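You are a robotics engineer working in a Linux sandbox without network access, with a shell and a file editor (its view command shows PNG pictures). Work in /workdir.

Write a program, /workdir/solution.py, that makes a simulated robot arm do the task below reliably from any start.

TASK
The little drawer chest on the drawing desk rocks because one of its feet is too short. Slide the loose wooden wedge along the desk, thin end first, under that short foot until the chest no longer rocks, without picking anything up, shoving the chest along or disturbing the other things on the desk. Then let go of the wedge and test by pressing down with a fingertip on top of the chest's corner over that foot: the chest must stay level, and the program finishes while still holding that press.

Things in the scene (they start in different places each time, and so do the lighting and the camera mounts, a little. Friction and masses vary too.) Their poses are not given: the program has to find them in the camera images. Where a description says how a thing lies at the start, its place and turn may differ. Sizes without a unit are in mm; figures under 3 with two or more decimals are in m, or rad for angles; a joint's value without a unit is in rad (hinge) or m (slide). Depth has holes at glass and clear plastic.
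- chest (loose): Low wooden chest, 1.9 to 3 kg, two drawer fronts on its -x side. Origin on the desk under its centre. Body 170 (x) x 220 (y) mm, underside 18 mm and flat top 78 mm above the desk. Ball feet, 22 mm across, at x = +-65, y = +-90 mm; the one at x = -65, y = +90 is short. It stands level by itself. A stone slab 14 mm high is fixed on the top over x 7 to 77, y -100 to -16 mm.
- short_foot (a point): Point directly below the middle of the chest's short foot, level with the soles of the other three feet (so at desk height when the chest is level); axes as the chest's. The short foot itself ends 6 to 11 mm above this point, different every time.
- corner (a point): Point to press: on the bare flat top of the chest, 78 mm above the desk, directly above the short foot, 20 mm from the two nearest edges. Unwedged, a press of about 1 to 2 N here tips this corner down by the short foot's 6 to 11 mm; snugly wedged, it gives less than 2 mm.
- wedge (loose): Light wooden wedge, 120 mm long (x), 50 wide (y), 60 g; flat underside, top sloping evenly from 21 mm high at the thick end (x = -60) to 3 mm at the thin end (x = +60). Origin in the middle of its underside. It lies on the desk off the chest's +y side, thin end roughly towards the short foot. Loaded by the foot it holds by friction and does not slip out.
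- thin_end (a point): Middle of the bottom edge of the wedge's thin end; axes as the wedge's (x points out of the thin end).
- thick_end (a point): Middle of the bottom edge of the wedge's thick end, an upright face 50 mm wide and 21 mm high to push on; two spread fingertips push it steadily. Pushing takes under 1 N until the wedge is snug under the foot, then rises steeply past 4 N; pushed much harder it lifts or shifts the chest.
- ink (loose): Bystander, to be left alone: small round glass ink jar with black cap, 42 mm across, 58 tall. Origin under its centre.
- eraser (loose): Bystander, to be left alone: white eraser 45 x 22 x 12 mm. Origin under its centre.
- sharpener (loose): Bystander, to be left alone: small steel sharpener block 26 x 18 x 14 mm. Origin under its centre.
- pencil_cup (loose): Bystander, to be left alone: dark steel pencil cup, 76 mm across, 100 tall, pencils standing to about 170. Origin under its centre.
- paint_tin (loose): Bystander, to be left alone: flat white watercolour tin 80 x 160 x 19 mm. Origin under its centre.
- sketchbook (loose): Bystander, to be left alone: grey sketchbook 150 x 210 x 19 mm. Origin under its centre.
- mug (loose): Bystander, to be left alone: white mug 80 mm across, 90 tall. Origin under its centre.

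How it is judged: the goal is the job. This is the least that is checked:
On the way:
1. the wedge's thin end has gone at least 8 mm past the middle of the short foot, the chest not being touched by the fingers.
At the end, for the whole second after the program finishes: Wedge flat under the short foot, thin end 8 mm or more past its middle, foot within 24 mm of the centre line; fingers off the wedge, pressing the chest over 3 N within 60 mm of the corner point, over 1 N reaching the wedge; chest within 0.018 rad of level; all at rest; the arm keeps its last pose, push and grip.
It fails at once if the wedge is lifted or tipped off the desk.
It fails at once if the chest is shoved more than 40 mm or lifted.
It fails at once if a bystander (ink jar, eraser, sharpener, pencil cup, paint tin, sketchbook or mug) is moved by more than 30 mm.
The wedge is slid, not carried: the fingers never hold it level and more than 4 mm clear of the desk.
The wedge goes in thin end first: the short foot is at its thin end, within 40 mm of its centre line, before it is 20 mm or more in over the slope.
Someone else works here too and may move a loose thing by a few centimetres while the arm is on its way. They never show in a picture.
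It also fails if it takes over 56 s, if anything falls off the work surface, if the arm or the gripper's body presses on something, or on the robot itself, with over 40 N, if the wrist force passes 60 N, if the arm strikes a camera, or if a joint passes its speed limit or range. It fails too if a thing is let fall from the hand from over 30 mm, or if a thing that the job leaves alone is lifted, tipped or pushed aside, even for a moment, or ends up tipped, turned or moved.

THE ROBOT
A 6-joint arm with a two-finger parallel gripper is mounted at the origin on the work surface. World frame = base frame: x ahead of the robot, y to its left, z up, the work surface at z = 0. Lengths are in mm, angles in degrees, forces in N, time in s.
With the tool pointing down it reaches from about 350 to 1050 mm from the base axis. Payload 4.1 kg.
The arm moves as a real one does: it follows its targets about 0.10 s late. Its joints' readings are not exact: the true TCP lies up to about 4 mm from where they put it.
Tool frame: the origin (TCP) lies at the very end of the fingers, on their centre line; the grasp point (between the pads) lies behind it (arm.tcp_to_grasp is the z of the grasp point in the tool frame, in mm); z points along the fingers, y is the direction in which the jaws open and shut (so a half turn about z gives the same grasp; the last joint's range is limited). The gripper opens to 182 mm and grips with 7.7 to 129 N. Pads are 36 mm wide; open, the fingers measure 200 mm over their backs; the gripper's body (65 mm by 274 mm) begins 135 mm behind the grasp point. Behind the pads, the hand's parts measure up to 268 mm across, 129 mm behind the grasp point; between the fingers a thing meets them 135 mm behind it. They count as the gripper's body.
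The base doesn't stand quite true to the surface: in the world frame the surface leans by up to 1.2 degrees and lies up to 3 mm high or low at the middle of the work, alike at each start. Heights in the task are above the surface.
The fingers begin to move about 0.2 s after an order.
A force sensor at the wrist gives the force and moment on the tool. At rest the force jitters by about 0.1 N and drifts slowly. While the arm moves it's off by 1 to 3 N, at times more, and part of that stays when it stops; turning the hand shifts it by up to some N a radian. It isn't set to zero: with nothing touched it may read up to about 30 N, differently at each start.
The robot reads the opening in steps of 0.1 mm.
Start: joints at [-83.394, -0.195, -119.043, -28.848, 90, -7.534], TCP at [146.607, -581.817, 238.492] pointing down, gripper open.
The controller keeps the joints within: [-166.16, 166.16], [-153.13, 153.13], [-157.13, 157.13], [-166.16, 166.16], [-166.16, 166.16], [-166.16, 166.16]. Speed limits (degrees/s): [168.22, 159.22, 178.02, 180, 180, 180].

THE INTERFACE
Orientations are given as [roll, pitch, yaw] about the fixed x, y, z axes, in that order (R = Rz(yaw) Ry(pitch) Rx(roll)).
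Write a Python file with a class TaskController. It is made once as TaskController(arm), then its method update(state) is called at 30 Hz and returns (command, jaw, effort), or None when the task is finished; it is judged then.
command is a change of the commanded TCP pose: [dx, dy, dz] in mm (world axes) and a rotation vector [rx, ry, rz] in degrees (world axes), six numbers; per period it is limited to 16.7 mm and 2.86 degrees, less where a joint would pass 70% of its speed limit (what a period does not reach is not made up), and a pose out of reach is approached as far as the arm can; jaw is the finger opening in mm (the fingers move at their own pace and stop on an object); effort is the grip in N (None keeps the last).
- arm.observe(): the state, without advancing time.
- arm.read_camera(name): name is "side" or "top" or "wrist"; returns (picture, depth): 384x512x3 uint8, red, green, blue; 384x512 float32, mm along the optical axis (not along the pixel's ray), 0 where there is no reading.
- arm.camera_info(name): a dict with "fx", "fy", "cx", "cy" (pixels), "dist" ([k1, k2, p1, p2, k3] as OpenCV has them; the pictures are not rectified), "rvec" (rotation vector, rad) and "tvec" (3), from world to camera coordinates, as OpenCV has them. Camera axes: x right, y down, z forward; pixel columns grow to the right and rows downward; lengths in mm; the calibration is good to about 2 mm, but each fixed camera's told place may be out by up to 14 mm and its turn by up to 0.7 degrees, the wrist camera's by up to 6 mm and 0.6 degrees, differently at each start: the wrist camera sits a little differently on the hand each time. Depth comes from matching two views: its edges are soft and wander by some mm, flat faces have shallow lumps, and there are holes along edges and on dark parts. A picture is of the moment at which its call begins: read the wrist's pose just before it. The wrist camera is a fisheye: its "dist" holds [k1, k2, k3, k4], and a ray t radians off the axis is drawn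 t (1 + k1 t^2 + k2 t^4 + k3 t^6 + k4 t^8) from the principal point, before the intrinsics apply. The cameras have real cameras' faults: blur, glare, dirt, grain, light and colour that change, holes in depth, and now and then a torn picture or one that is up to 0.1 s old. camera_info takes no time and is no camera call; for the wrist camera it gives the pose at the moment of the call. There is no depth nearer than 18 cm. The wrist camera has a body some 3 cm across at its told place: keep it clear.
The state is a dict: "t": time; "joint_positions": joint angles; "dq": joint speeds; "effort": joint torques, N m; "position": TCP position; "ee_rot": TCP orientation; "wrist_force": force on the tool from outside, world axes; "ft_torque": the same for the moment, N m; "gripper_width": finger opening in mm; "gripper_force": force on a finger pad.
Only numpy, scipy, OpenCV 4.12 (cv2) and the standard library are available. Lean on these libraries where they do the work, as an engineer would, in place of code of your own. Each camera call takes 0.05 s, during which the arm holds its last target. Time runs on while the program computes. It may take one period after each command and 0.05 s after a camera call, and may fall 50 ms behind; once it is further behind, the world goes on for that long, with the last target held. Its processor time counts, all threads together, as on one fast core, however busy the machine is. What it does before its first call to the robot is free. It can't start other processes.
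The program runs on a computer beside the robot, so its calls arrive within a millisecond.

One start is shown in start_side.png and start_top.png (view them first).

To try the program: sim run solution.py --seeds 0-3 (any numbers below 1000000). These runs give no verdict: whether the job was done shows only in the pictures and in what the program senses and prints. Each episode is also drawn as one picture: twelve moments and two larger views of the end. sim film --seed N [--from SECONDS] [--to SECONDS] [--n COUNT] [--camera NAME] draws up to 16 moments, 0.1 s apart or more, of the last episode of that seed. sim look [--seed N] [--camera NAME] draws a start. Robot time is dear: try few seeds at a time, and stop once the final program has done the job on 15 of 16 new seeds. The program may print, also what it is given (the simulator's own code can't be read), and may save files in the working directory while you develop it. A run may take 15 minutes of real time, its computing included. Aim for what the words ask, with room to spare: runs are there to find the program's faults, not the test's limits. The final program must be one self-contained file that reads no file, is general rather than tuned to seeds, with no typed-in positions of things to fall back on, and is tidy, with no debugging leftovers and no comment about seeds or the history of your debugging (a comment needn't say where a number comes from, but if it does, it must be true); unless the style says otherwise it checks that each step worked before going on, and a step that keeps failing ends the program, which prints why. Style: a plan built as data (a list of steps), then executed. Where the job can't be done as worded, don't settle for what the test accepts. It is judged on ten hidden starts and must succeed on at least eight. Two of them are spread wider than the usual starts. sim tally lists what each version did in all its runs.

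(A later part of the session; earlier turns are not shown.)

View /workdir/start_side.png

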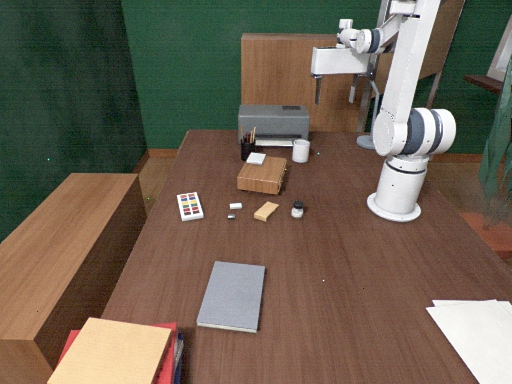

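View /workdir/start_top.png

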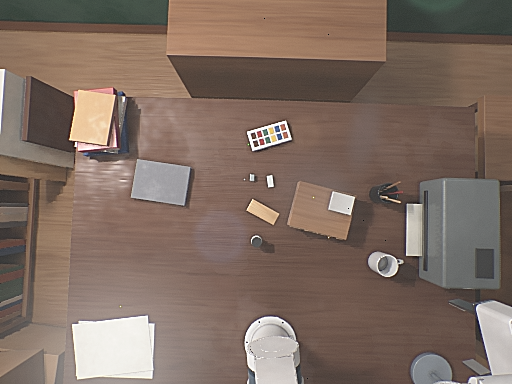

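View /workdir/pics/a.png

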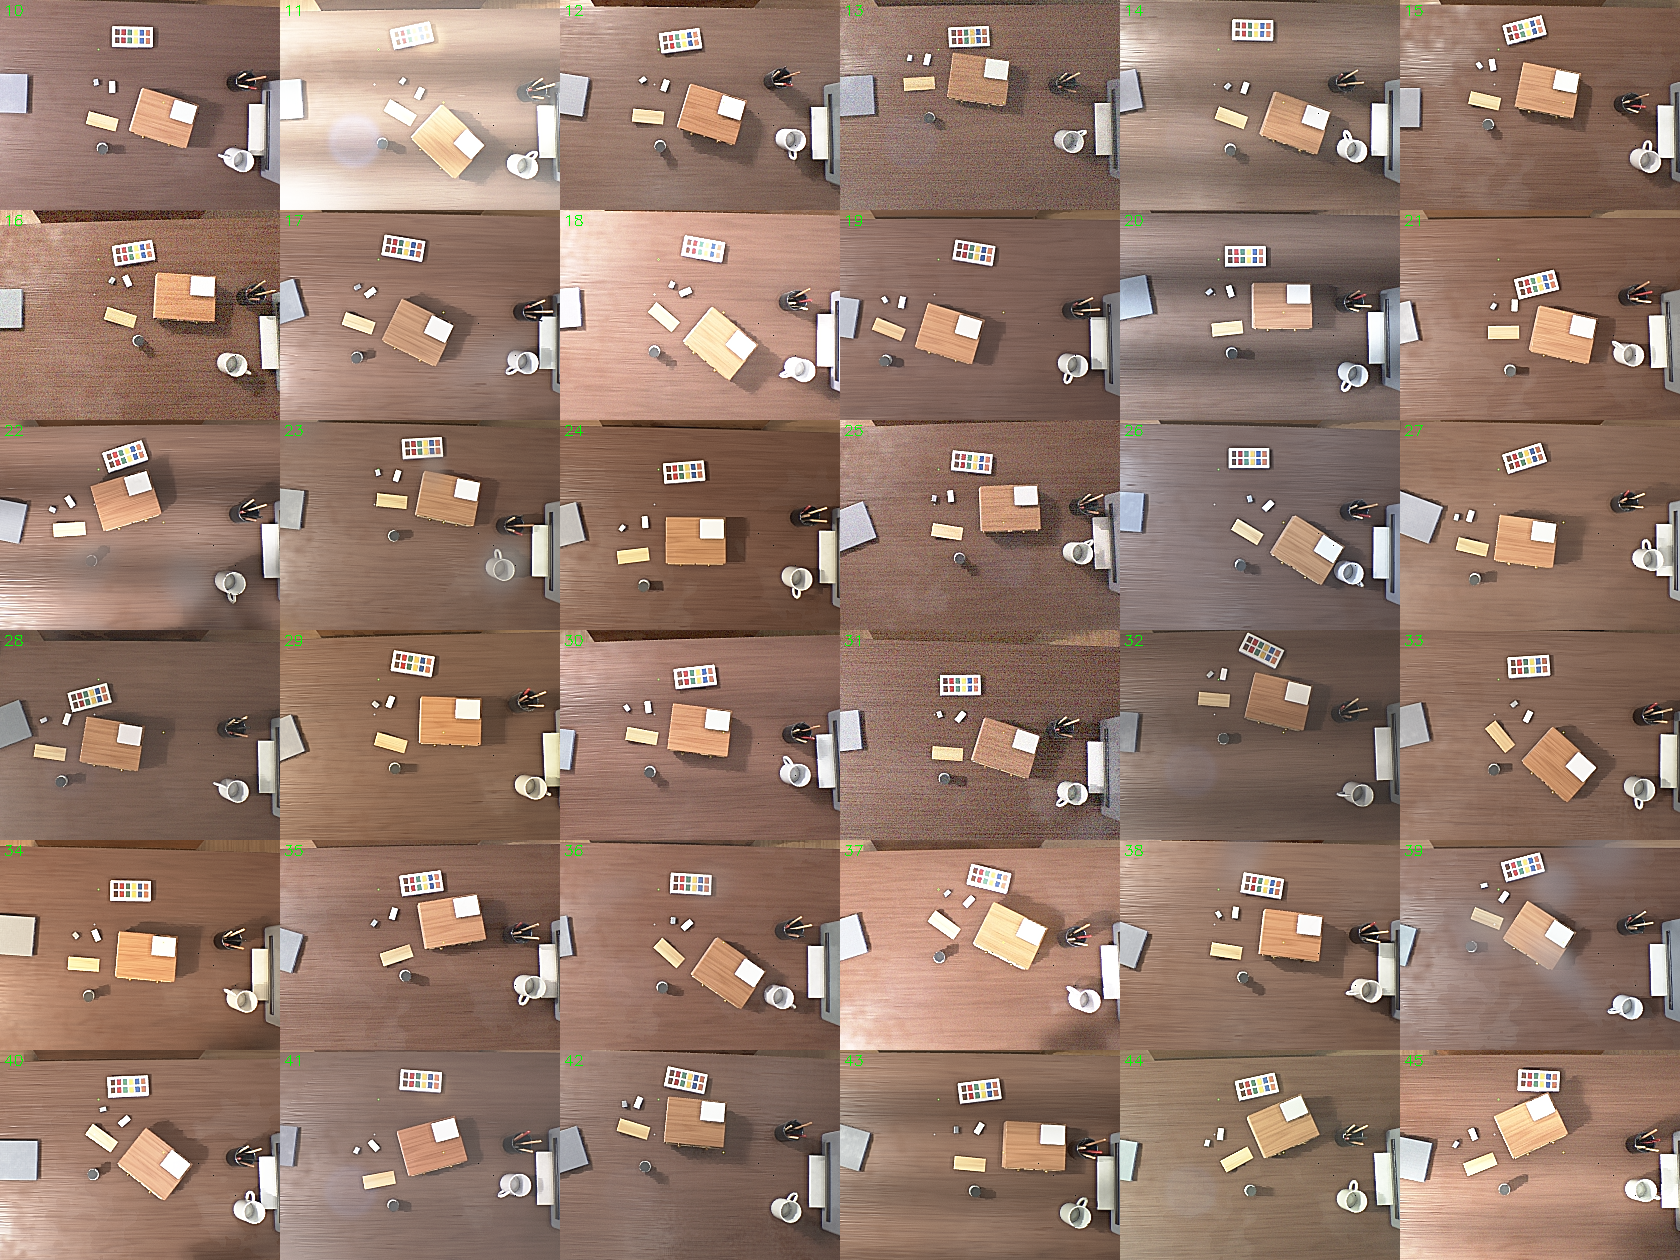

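```bash
cd /workdir; cat > dev/cap1.py <<'E'
import numpy as np, pickle, time, cv2
from scipy.spatial.transform import Rotation as Ro
def cloud(dp,ci):
    K=np.array([[ci['fx'],0,ci['cx']],[0,ci['fy'],ci['cy']],[0,0,1]])
    uv=np.stack(np.meshgrid(np.arange(512),np.arange(384)),-1).reshape(-1,1,2).astype(float)
    n=cv2.undistortPoints(uv,K,ci['dist']).reshape(384,512,2)
    return (np.dstack([n*dp[...,None],dp])-ci['tvec'])@cv2.Rodrigues(ci['rvec'])[0]
def chest(dp,ci):
    P=cloud(dp,ci);m=(dp>0)&(P[...,0]>330)&(P[...,0]<950)&(abs(P[...,1])<500)
    Q=P[m];k=abs(Q[:,2])<30
    for t in (15,8,6):
        A=np.c_[Q[:,:2],np.ones(len(Q))];c=np.linalg.lstsq(A[k],Q[k,2],rcond=None)[0];k=abs(Q[:,2]-A@c)<t
    print('plane',c)
    h=P[...,2]-P[...,0]*c[0]-P[...,1]*c[1]-c[2]
    M=cv2.morphologyEx((m&(h>60)&(h<110)).astype(np.uint8),cv2.MORPH_CLOSE,np.ones((2,2)))
    M=cv2.morphologyEx(M,cv2.MORPH_OPEN,np.ones((9,9)))
    n,L,s,_=cv2.connectedComponentsWithStats(M);i=1+np.argmax(s[1:,4])
    (x,y),(w,l),a=cv2.minAreaRect(P[(L==i)&m&(h>60)][:,:2].astype(np.float32))
    if w>l:a+=90
    return np.array([x,y]),np.radians((a+90)%180-90)
class TaskController:
    def __init__(s, arm):
        s.arm=arm;s.st=arm.observe();s.p=s.st['position'].copy();s.R=Ro.from_euler('xyz',s.st['ee_rot'],degrees=True);s.jaw=80
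        s.d={'log':[],'shots':[]};s.g=s.run()
    def shot(s,n):
        st=s.arm.observe();ci=s.arm.camera_info(n);im,dp=s.arm.read_camera(n);s.d['shots'].append((n,st,ci,im,dp));return dp,ci
    def go(s,p,yaw,T,w=10):
        R1=Ro.from_euler('xyz',[np.pi,0,yaw]);p0=s.p.copy();rv=(R1*s.R.inv()).as_rotvec(degrees=True);N=int(T*30);u0=0
        for i in range(1,N+1):
            u=i/N;u=u*u*(3-2*u);yield np.r_[(p-p0)*(u-u0),rv*(u-u0)];u0=u
        s.p=np.array(p,float);s.R=R1
        for i in range(w): yield np.zeros(6)
        print(np.round(s.st['position']-p,2),np.round(s.st['joint_positions']),np.round(s.st['wrist_force'],2))
    def run(s):
        c,a=chest(*s.shot('top'));R=np.array([[np.cos(a),-np.sin(a)],[np.sin(a),np.cos(a)]])
        f=c+R@[-65,90];d=R@[0,-1];yaw=a-np.pi/2;print(c,np.degrees(a));s.d['chest']=(c,a)
        yield from s.go(np.r_[f-100*d,240],yaw,2.6);s.shot('wrist');s.shot('top')
        yield from s.go(np.r_[f-120*d,150],yaw,.7);s.shot('wrist');s.shot('wrist')
        yield from s.go(np.r_[f-150*d,75],yaw,.7);s.shot('wrist');s.shot('wrist');s.shot('side')
        s.jaw=26
        for i in range(20): yield np.zeros(6)
        s.shot('wrist')
        yield from s.go(np.r_[f-135*d,75],yaw,1.5)
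        pickle.dump(s.d,open('data/s1_%d.pkl'%c[0],'wb'))
    def update(s,state):
        s.st=state;s.d['log'].append(state)
        c=next(s.g,None)
        return None if c is None else (c,s.jaw,10)
E
sim run dev/cap1.py --seeds 11,19,22,31 ; ls data pics
```

```text
seed 11: ran (9.25 s)
  peaks (forces smoothed over 0.04 s; joint_speed as a share of its limit): {'wrist_N': 2.32, 'joint_speed': 0.48}
  printed:
    plane [-0.00473119  0.00748402  2.58283514]
    [ 402.62869263 -156.66096497] -43.156646728515625
    [-0.85 -0.62  0.56] [  -6.  -17. -132.  -26.   90.  127.] [-6.45  4.34 -4.24]
    [ 1.21 -0.06  0.49] [  -4.   -5. -138.  -43.   90.  129.] [-6.87  3.96 -4.68]
    [-0.23 -0.64  0.59] [  -2.    9. -139.  -58.   90.  131.] [-6.67  4.02 -4.55]
    [ 0.03 -0.72  0.74] [  -3.    8. -141.  -59.   90.  130.] [-6.35  4.05 -4.55]
seed 19: ran (9.25 s)
  peaks (forces smoothed over 0.04 s; joint_speed as a share of its limit): {'wrist_N': 2.3, 'joint_speed': 0.54}
  printed:
    plane [ 4.88547965e-03  1.24150642e-02 -6.15408223e+00]
    [496.26834106  46.47455597] -16.47003936767578
    [-2.97 -5.74  0.92] [  18.   -8. -126.  -28.   90.  125.] [-3.11 -8.54  8.84]
    [-1.13 -4.66  0.26] [  20.    3. -131.  -43.   90.  126.] [-3.08 -8.28  8.39]
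    [-3.   -5.82 -0.13] [  22.   15. -132.  -56.   90.  129.] [-2.97 -8.2   8.64]
    [-1.86 -5.62  0.74] [  21.   13. -133.  -57.   90.  128.] [-3.3  -8.64  8.6 ]
seed 22: ran (9.25 s)
  peaks (forces smoothed over 0.04 s; joint_speed as a share of its limit): {'wrist_N': 2.44, 'joint_speed': 0.42}
  printed:
    plane [0.00530971 0.01063232 1.73169887]
    [629.89263916  -6.7718811 ] 13.65755844116211
    [-0.95 -0.12  0.63] [   9.   -8. -126.  -28.   90.   85.] [ -3.64  -8.56 -14.85]
    [ 1.34 -0.53  0.61] [  11.    1. -132.  -43.   90.   87.] [ -3.27  -8.39 -14.43]
    [-0.25 -0.21  0.85] [  14.   12. -135.  -57.   90.   91.] [ -3.52  -8.27 -14.68]
    [ 0.12 -0.6   0.73] [  13.   12. -136.  -57.   90.   89.] [ -3.67  -8.06 -14.91]
seed 31: ran (9.25 s)
  peaks (forces smoothed over 0.04 s; joint_speed as a share of its limit): {'wrist_N': 2.41, 'joint_speed': 0.39}
  printed:
    plane [ 0.00970693  0.01337547 -3.58745407]
    [ 531.59790039 -178.08882141] -16.48802947998047
    [-0.88  0.11  0.57] [  -6.  -11. -128.  -27.   90.  100.] [-8.46 -4.11  0.93]
    [ 1.26 -0.88  0.56] [  -4.   -1. -134.  -43.   90.  102.] [-8.03 -4.15  1.03]
    [-0.06 -0.2   0.87] [  -1.   11. -137.  -58.   90.  106.] [-8.13 -4.04  0.85]
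    [ 0.04 -0.63  0.73] [  -2.   10. -137.  -58.   90.  104.] [-8.   -3.9   1.01]
seed 11 drawn, picture: /workdir/pics/film_10_11.png
seed 19 drawn, picture: /workdir/pics/film_10_19.png
seed 22 drawn, picture: /workdir/pics/film_10_22.png
seed 31 drawn, picture: /workdir/pics/film_10_31.png
4 run
data:
s0_1799213534964727139.pkl
s0_1799213534989477967.pkl
s0_1799213535004491218.pkl
s0_1799213535078123550.pkl
s0_1799213538583274577.pkl
s0_1799213538750444017.pkl
s1_402.pkl
s1_496.pkl
s1_531.pkl
s1_629.pkl

pics:
a.png
b.png
film_10_11.png
film_10_19.png
film_10_22.png
film_10_31.png
```

```bash
cd /workdir; cat > dev/v1.py <<'E'
import pickle,glob,numpy as np,cv2
def cloud(dp,ci):
    K=np.array([[ci['fx'],0,ci['cx']],[0,ci['fy'],ci['cy']],[0,0,1]])
    uv=np.stack(np.meshgrid(np.arange(512),np.arange(384)),-1).reshape(-1,1,2).astype(float)
    n=cv2.fisheye.undistortPoints(uv,K,ci['dist']).reshape(384,512,2)
    return (np.dstack([n*dp[...,None],dp])-ci['tvec'])@cv2.Rodrigues(ci['rvec'])[0]
A=[];B=[]
for f in sorted(glob.glob('data/s1*')):
    d=pickle.load(open(f,'rb'));r=[];q=[]
    for i in (1,3,5,8):
        n,st,ci,im,dp=d['shots'][i];P=cloud(dp,ci)
        h=cv2.applyColorMap(np.clip((P[...,2]+20)*2,0,255).astype(np.uint8),cv2.COLORMAP_TURBO);h[dp==0]=0
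        r.append(im[:290,:,::-1]);q.append(h[:290])
    A.append(np.hstack(r));B.append(np.hstack(q))
    L=d['log'];print(np.array([np.r_[s['t'],s['position'],s['wrist_force']] for s in L[-55::4]]).round(2))
cv2.imwrite('pics/a.png',np.vstack(A));cv2.imwrite('pics/b.png',np.vstack(B))
E
python3 dev/v1.py
```

View /workdir/pics/a.png

View /workdir/pics/b.png

View /workdir/pics/film_10_19.png

```text
[[  6.15 519.14  62.24  75.59  -6.7    4.12  -4.39]
 [  6.28 519.14  62.24  75.59  -6.72   4.01  -4.5 ]
 [  6.42 519.14  62.24  75.59  -6.67   4.17  -4.46]
 [  6.55 518.96  62.25  75.64  -6.63   4.3   -4.43]
 [  6.68 517.    62.31  75.5   -6.56   4.29  -4.48]
 [  6.82 515.48  61.79  75.73  -6.6    5.16  -5.  ]
 [  6.95 514.23  58.9   75.8   -6.16   4.33  -4.62]
 [  7.08 512.95  56.16  75.77  -6.46   4.39  -4.4 ]
 [  7.22 511.7   54.18  75.75  -6.68   4.21  -4.62]
 [  7.35 510.61  52.8   75.75  -6.43   4.29  -4.83]
 [  7.48 509.75  51.85  75.74  -6.61   4.12  -4.57]
 [  7.62 509.25  51.32  75.74  -6.47   4.02  -4.58]
 [  7.75 509.14  51.21  75.73  -6.36   4.04  -4.41]
 [  7.88 509.14  51.21  75.74  -6.34   4.09  -4.51]]
[[  6.15 498.99 289.23  74.87  -3.07  -8.27   8.53]
 [  6.28 498.98 289.24  74.87  -3.04  -8.26   8.49]
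 [  6.42 498.98 289.24  74.87  -3.03  -8.21   8.57]
 [  6.55 499.14 289.3   75.3   -3.44  -8.05   8.72]
 [  6.68 500.28 289.77  77.38  -2.79  -8.33   8.46]
 [  6.82 500.76 288.78  78.57  -2.78  -7.81   9.02]
 [  6.95 498.81 284.59  76.97  -2.89  -8.01   8.15]
 [  7.08 497.74 281.24  76.16  -3.21  -8.33   8.6 ]
 [  7.22 497.17 278.91  75.97  -3.16  -8.28   8.59]
 [  7.35 496.62 277.17  75.86  -3.4   -8.46   8.69]
 [  7.48 496.18 275.92  75.78  -3.34  -8.52   8.63]
 [  7.62 495.93 275.2   75.75  -3.23  -8.68   8.54]
 [  7.75 495.87 275.05  75.74  -3.22  -8.56   8.47]
 [  7.88 495.87 275.05  75.74  -3.32  -8.59   8.66]]
[[ 6.1500e+00  5.3733e+02  7.0290e+01  7.5870e+01 -8.1200e+00 -4.0500e+00
   9.5000e-01]
 [ 6.2800e+00  5.3733e+02  7.0300e+01  7.5870e+01 -8.0500e+00 -3.9800e+00
   9.3000e-01]
 [ 6.4200e+00  5.3733e+02  7.0300e+01  7.5870e+01 -8.0300e+00 -3.9400e+00
   9.7000e-01]
 [ 6.5500e+00  5.3733e+02  7.0300e+01  7.5870e+01 -8.1700e+00 -3.9300e+00
   8.9000e-01]
 [ 6.6800e+00  5.3620e+02  6.9510e+01  7.5050e+01 -8.3700e+00 -3.8300e+00
   6.2000e-01]
 [ 6.8200e+00  5.3476e+02  6.6440e+01  7.3840e+01 -8.0300e+00 -4.2300e+00
   4.8000e-01]
 [ 6.9500e+00  5.3477e+02  6.3440e+01  7.4490e+01 -8.6500e+00 -4.1600e+00
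   9.0000e-01]
 [ 7.0800e+00  5.3465e+02  6.1040e+01  7.5360e+01 -8.0800e+00 -3.7100e+00
   7.9000e-01]
 [ 7.2200e+00  5.3423e+02  5.9090e+01  7.5640e+01 -8.0000e+00 -4.0400e+00
   1.3000e+00]
 [ 7.3500e+00  5.3377e+02  5.7510e+01  7.5700e+01 -8.2500e+00 -3.8100e+00
   1.1900e+00]
 [ 7.4800e+00  5.3342e+02  5.6330e+01  7.5710e+01 -8.2400e+00 -3.6300e+00
   1.0800e+00]
 [ 7.6200e+00  5.3322e+02  5.5630e+01  7.5730e+01 -8.0800e+00 -3.8500e+00
   9.6000e-01]
 [ 7.7500e+00  5.3318e+02  5.5480e+01  7.5730e+01 -8.0100e+00 -3.8300e+00
   9.3000e-01]
 [ 7.8800e+00  5.3318e+02  5.5480e+01  7.5730e+01 -7.8600e+00 -3.8400e+00
   9.4000e-01]]
[[  6.15 509.82 210.88  75.85  -3.38  -8.37 -14.64]
 [  6.28 509.82 210.88  75.85  -3.31  -8.41 -14.64]
 [  6.42 509.82 210.88  75.85  -3.36  -8.46 -14.65]
 [  6.55 509.82 210.88  75.85  -3.47  -8.43 -14.71]
 [  6.68 510.22 209.91  75.85  -3.69  -8.26 -14.24]
 [  6.82 511.44 206.92  75.85  -3.24  -8.69 -14.66]
 [  6.95 512.58 204.09  75.85  -3.22  -8.2  -14.62]
 [  7.08 512.6  201.57  75.24  -3.71  -8.65 -15.02]
 [  7.22 512.19 199.42  74.45  -3.97  -8.53 -15.19]
 [  7.35 512.78 197.88  74.46  -3.67  -8.65 -14.93]
 [  7.48 513.03 196.67  74.51  -3.77  -8.45 -15.18]
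 [  7.62 513.52 196.03  75.29  -3.8   -8.47 -14.73]
 [  7.75 513.72 195.92  75.67  -3.69  -7.99 -14.96]
 [  7.88 513.73 195.92  75.73  -3.67  -8.06 -14.94]]
```

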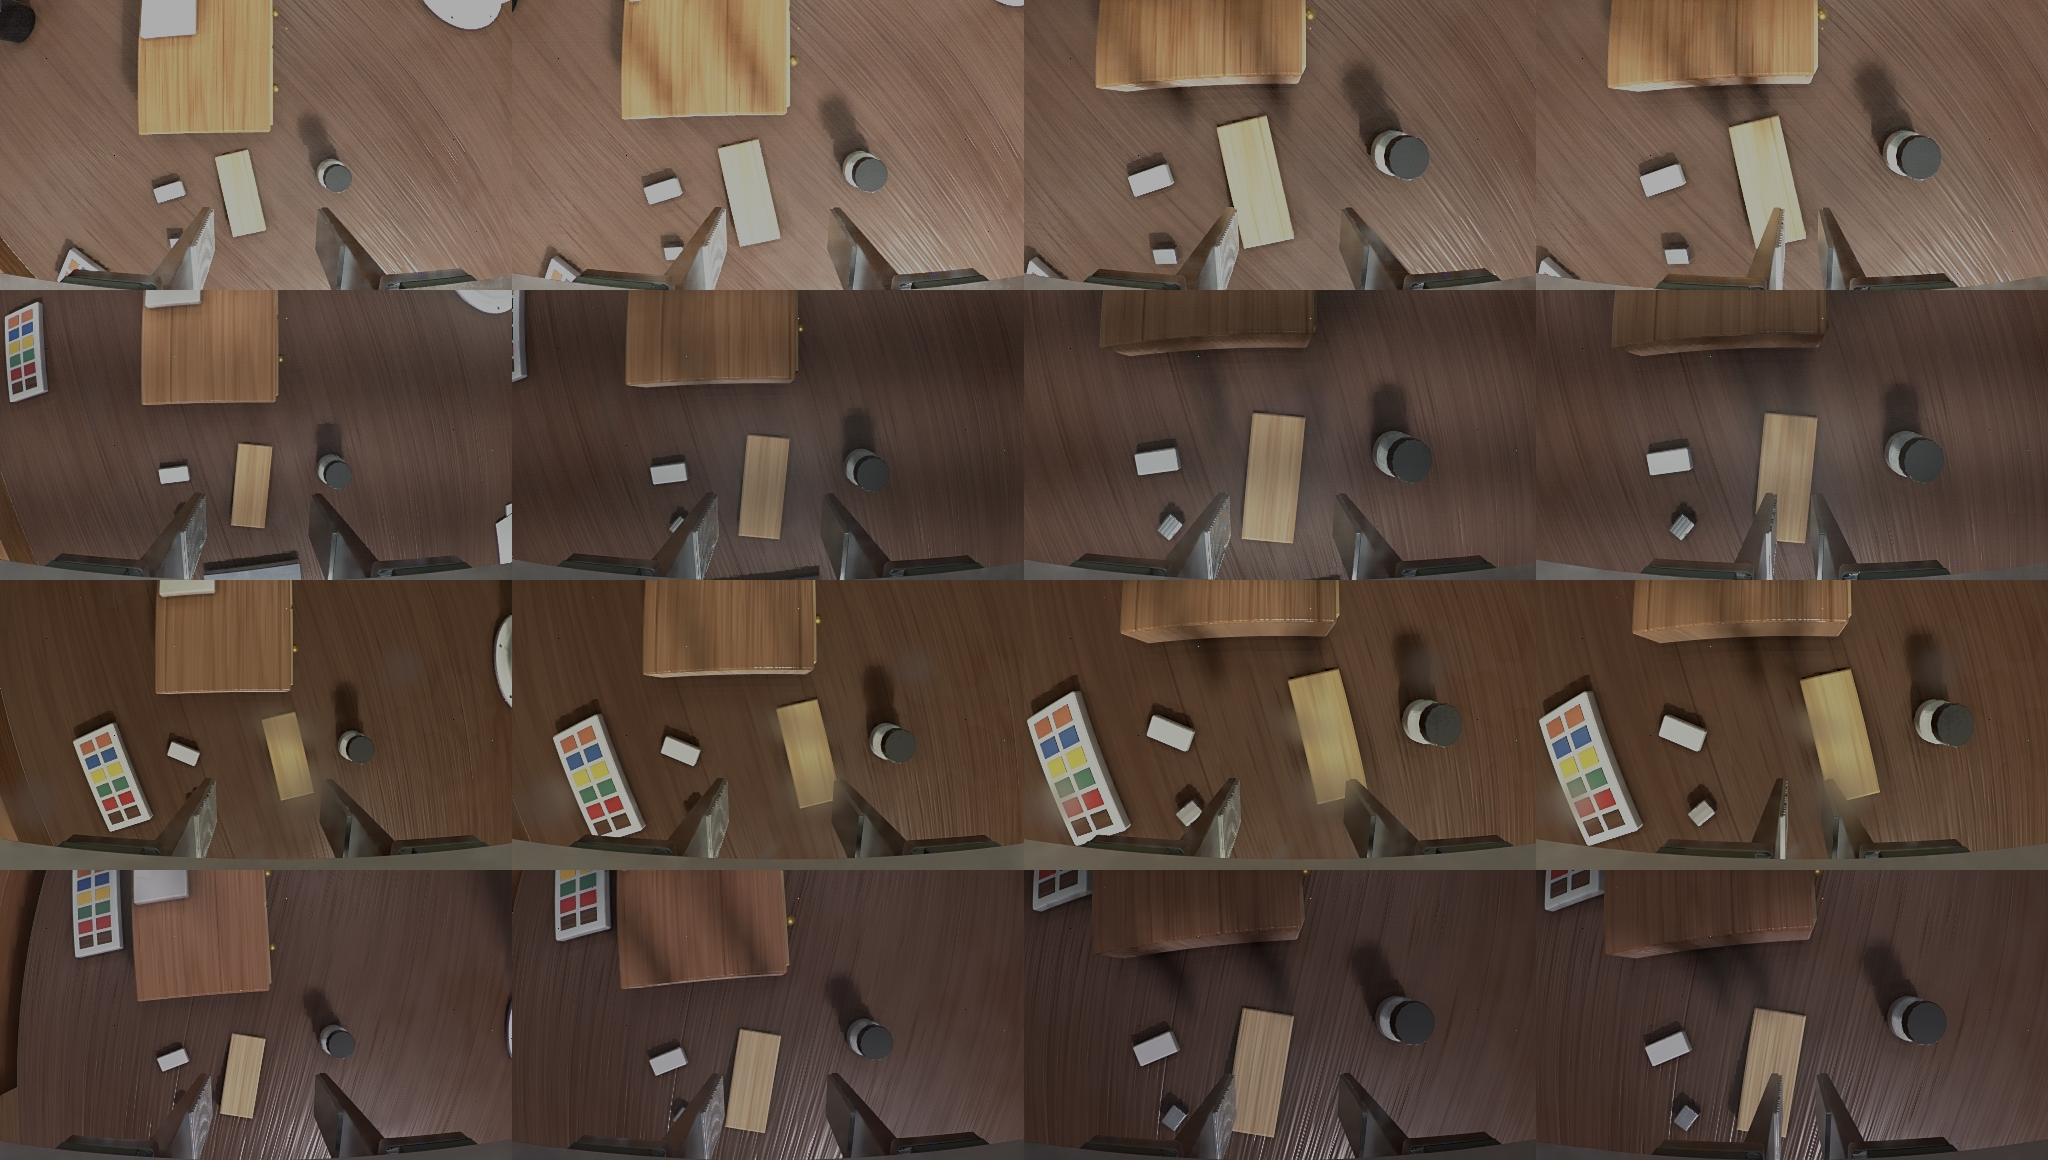

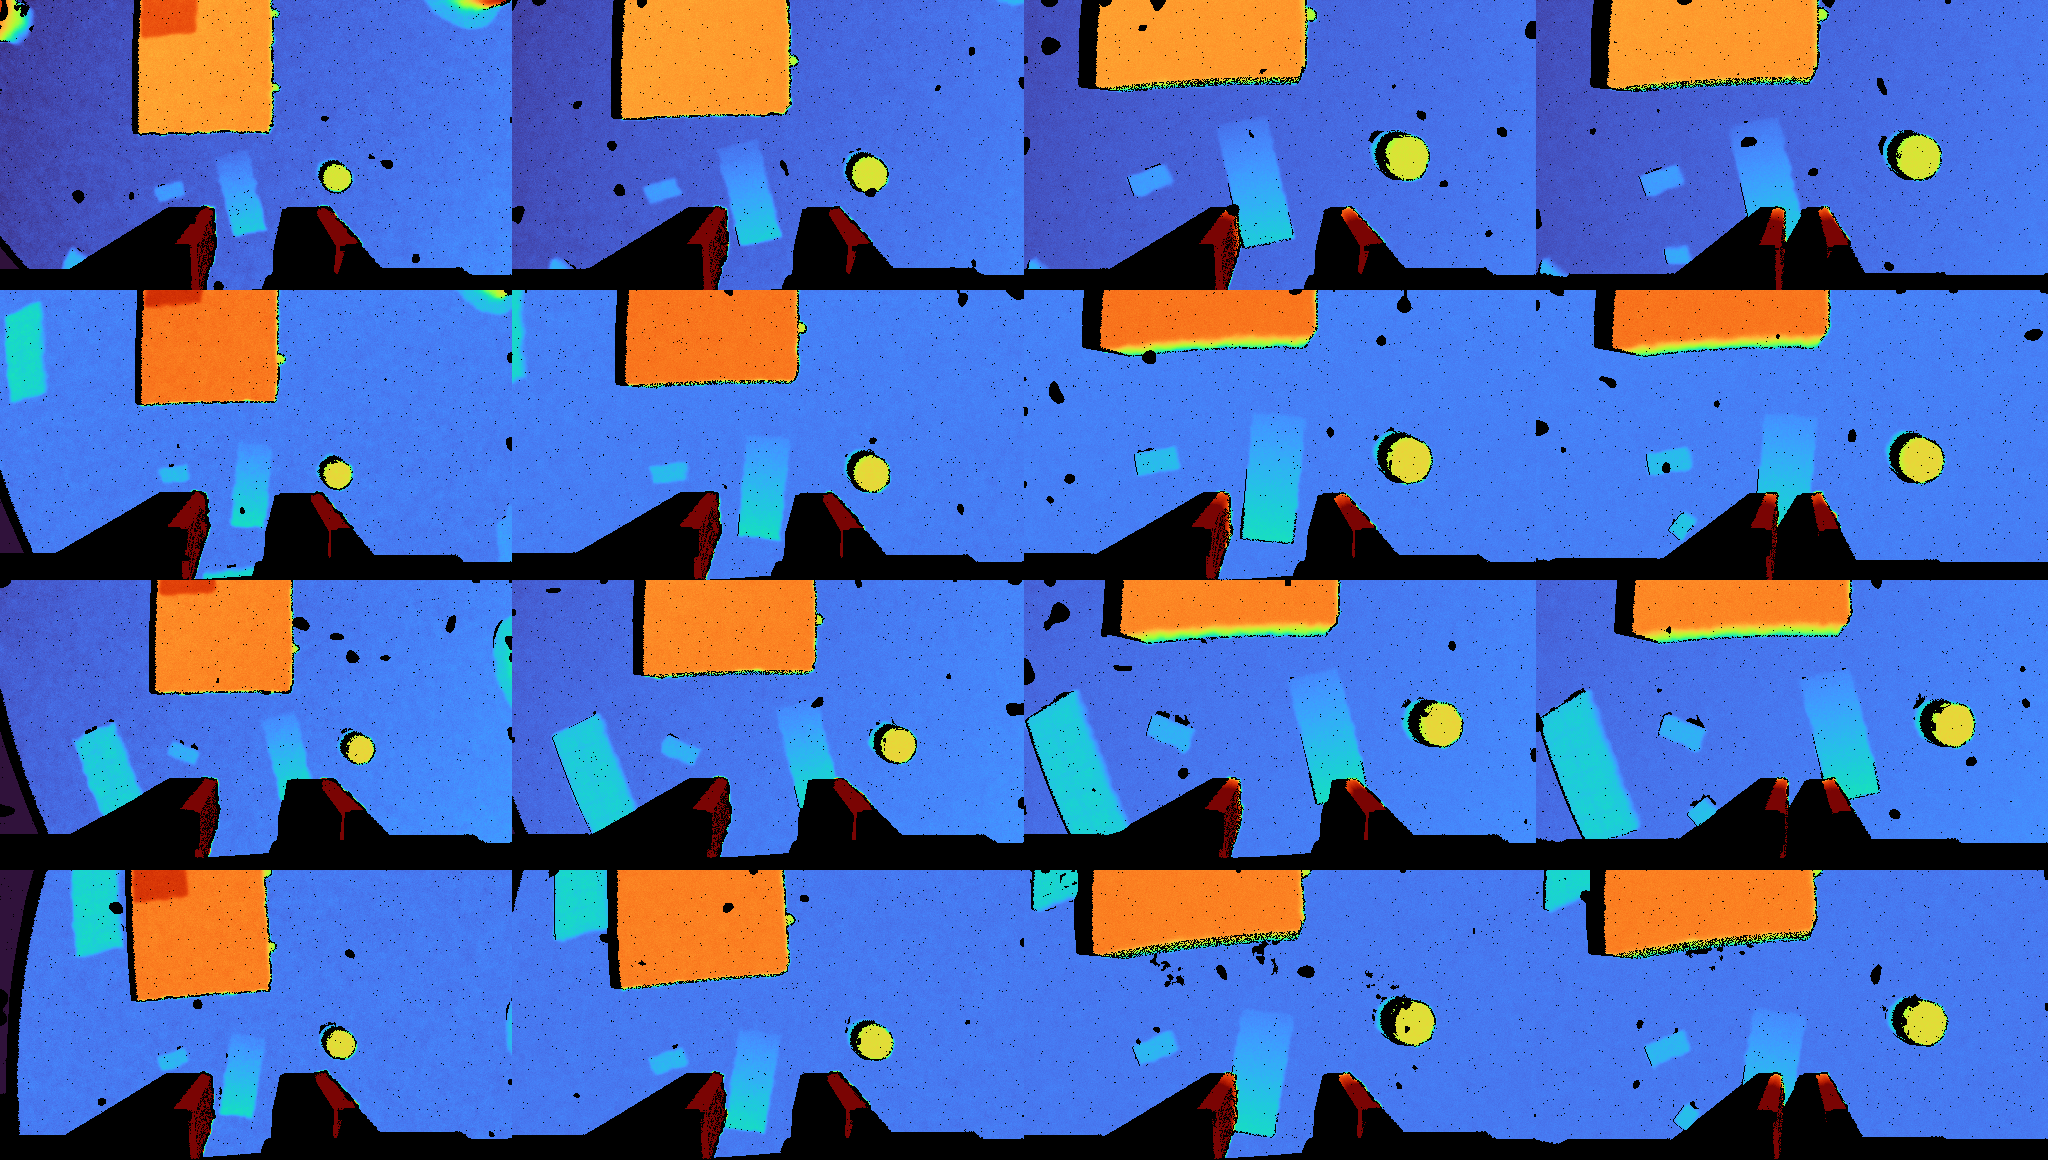

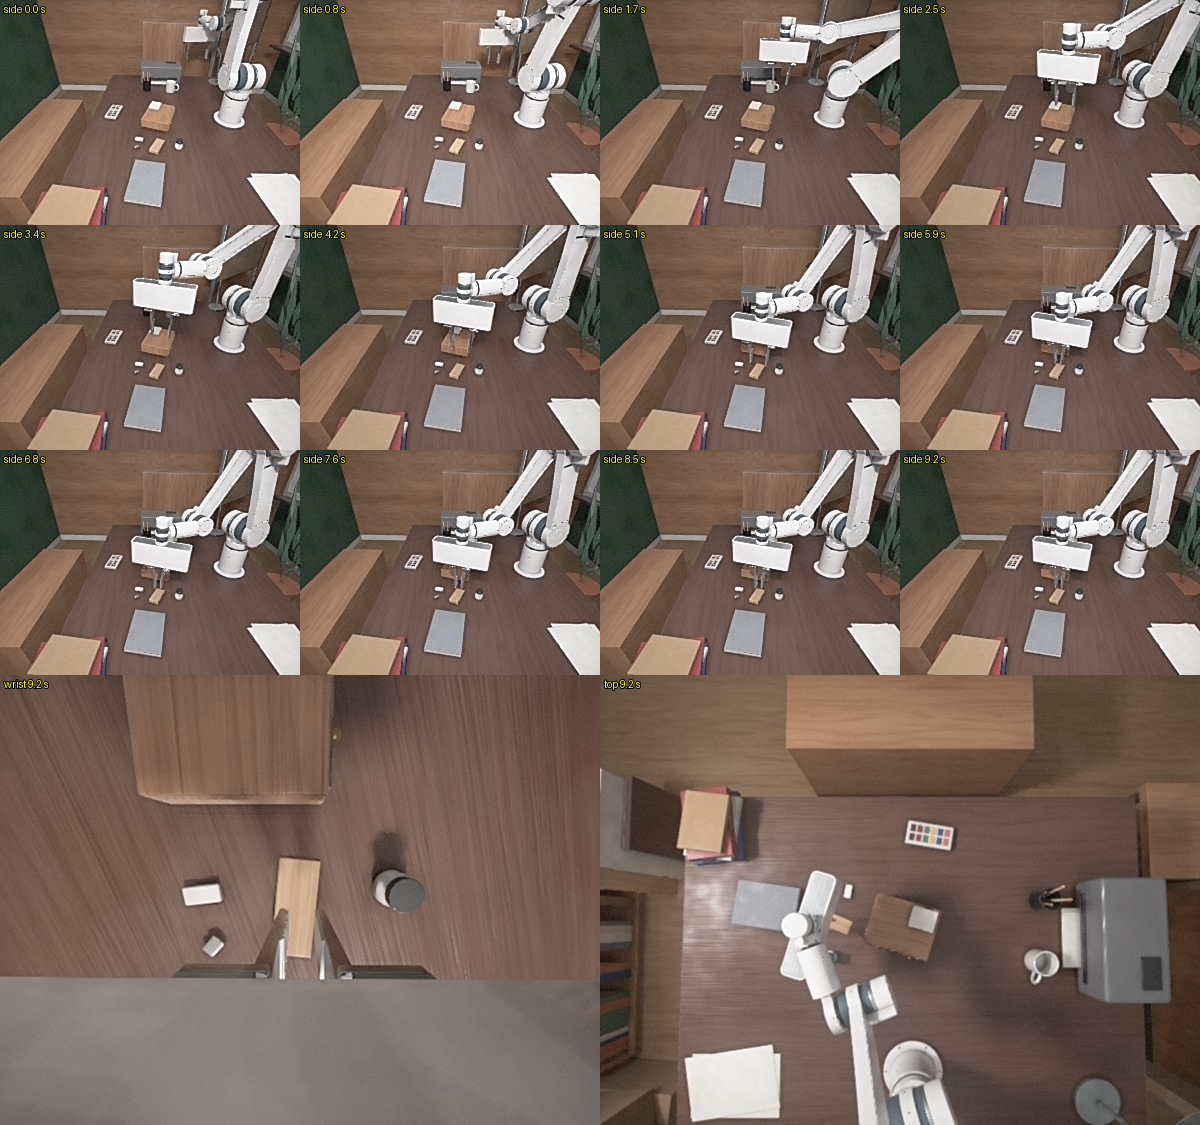

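```bash
cd /workdir; cat > dev/v2.py <<'E'
import pickle,glob,numpy as np,cv2
from scipy.spatial.transform import Rotation as Ro
np.set_printoptions(suppress=True,precision=2,linewidth=170)
exec(open('dev/v1.py').read().split('A=[]')[0])
T=[];C=[]
for f in sorted(glob.glob('data/s1*')):
    d=pickle.load(open(f,'rb'));print(f);row=[]
    for i in (1,3,5,8):
        n,st,ci,im,dp=d['shots'][i];P=cloud(dp,ci)
        Q=P[dp>0];k=abs(Q[:,2])<20;A=np.c_[Q[:,:2]-[550,50],np.ones(len(Q))]
        for t in (8,4,2,2):
            c=np.linalg.lstsq(A[k],Q[k,2],rcond=None)[0];k=abs(Q[:,2]-A@c)<t
        h=Q[:,2]-A@c
        R=Ro.from_euler('xyz',st['ee_rot'],degrees=True).as_matrix();F=(Q-st['position'])@R
        w=st['gripper_width'];m=(abs(abs(F[:,1])-w/2)<25)&(F[:,2]>-70)&(F[:,2]<20)&(abs(F[:,0])<40)
        print(i,c*[1000,1000,1],'sd',h[k].std().round(2),'top',np.median(h[(abs(h-78)<6)&~m]).round(1),w)
        if i in(3,8):
            im2=np.zeros((400,1000,3),np.uint8)
            for x,y,z in F[m]:
                cv2.circle(im2,(int(300+y*4),int(300+z*4)),1,(0,255,0) if x>10 else (0,0,255));cv2.circle(im2,(int(800+x*4),int(300+z*4)),1,(255,255,0) if y>0 else (0,255,255))
            for u in (300-w*2,300+w*2,800+72,800-72):cv2.line(im2,(int(u),0),(int(u),400),(255,255,255))
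            cv2.line(im2,(0,300),(1000,300),(255,255,255));row.append(im2)
        if i==3:C.append(cv2.resize(im[180:290,170:370,::-1],None,fx=5,fy=5,interpolation=cv2.INTER_CUBIC))
    T.append(np.hstack(row))
cv2.imwrite('pics/a.png',np.vstack(T));cv2.imwrite('pics/b.png',np.vstack([np.hstack(C[:2]),np.hstack(C[2:])]))
E
python3 dev/v2.py
```

View /workdir/pics/a.png

View /workdir/pics/b.png

```text
data/s1_402.pkl
1 [-6.16 13.12 -5.12] sd 0.9 top 77.6 79.93700000000001
3 [-5.86 13.08 -4.89] sd 0.82 top 77.5 79.93700000000001
5 [-5.85 12.8  -4.73] sd 0.76 top 77.5 79.93700000000001
8 [-5.9  12.75 -4.74] sd 0.76 top 77.5 26.026
data/s1_496.pkl
1 [-0.59 -1.95 -0.04] sd 0.89 top 77.4 79.93700000000001
3 [-0.51 -1.95  0.2 ] sd 0.82 top 77.4 79.93700000000001
5 [-0.27 -2.01  0.51] sd 0.75 top 77.3 79.93700000000001
8 [-0.31 -2.01  0.5 ] sd 0.75 top 77.3 26.026
data/s1_531.pkl
1 [-8.12  9.13 -1.12] sd 0.9 top 77.4 79.93700000000001
3 [-7.94  9.08 -1.06] sd 0.82 top 77.4 79.93700000000001
5 [-7.76  8.89 -1.  ] sd 0.76 top 77.3 79.93700000000001
8 [-7.75  9.03 -1.01] sd 0.76 top 77.3 26.026
data/s1_629.pkl
1 [-0.59  0.6  -0.89] sd 0.9 top 77.1 79.93700000000001
3 [-0.39  0.42 -1.13] sd 0.82 top 77.1 79.93700000000001
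5 [-0.23  0.25 -1.2 ] sd 0.76 top 77.0 79.93700000000001
8 [-0.18  0.18 -1.2 ] sd 0.75 top 77.0 26.026
```

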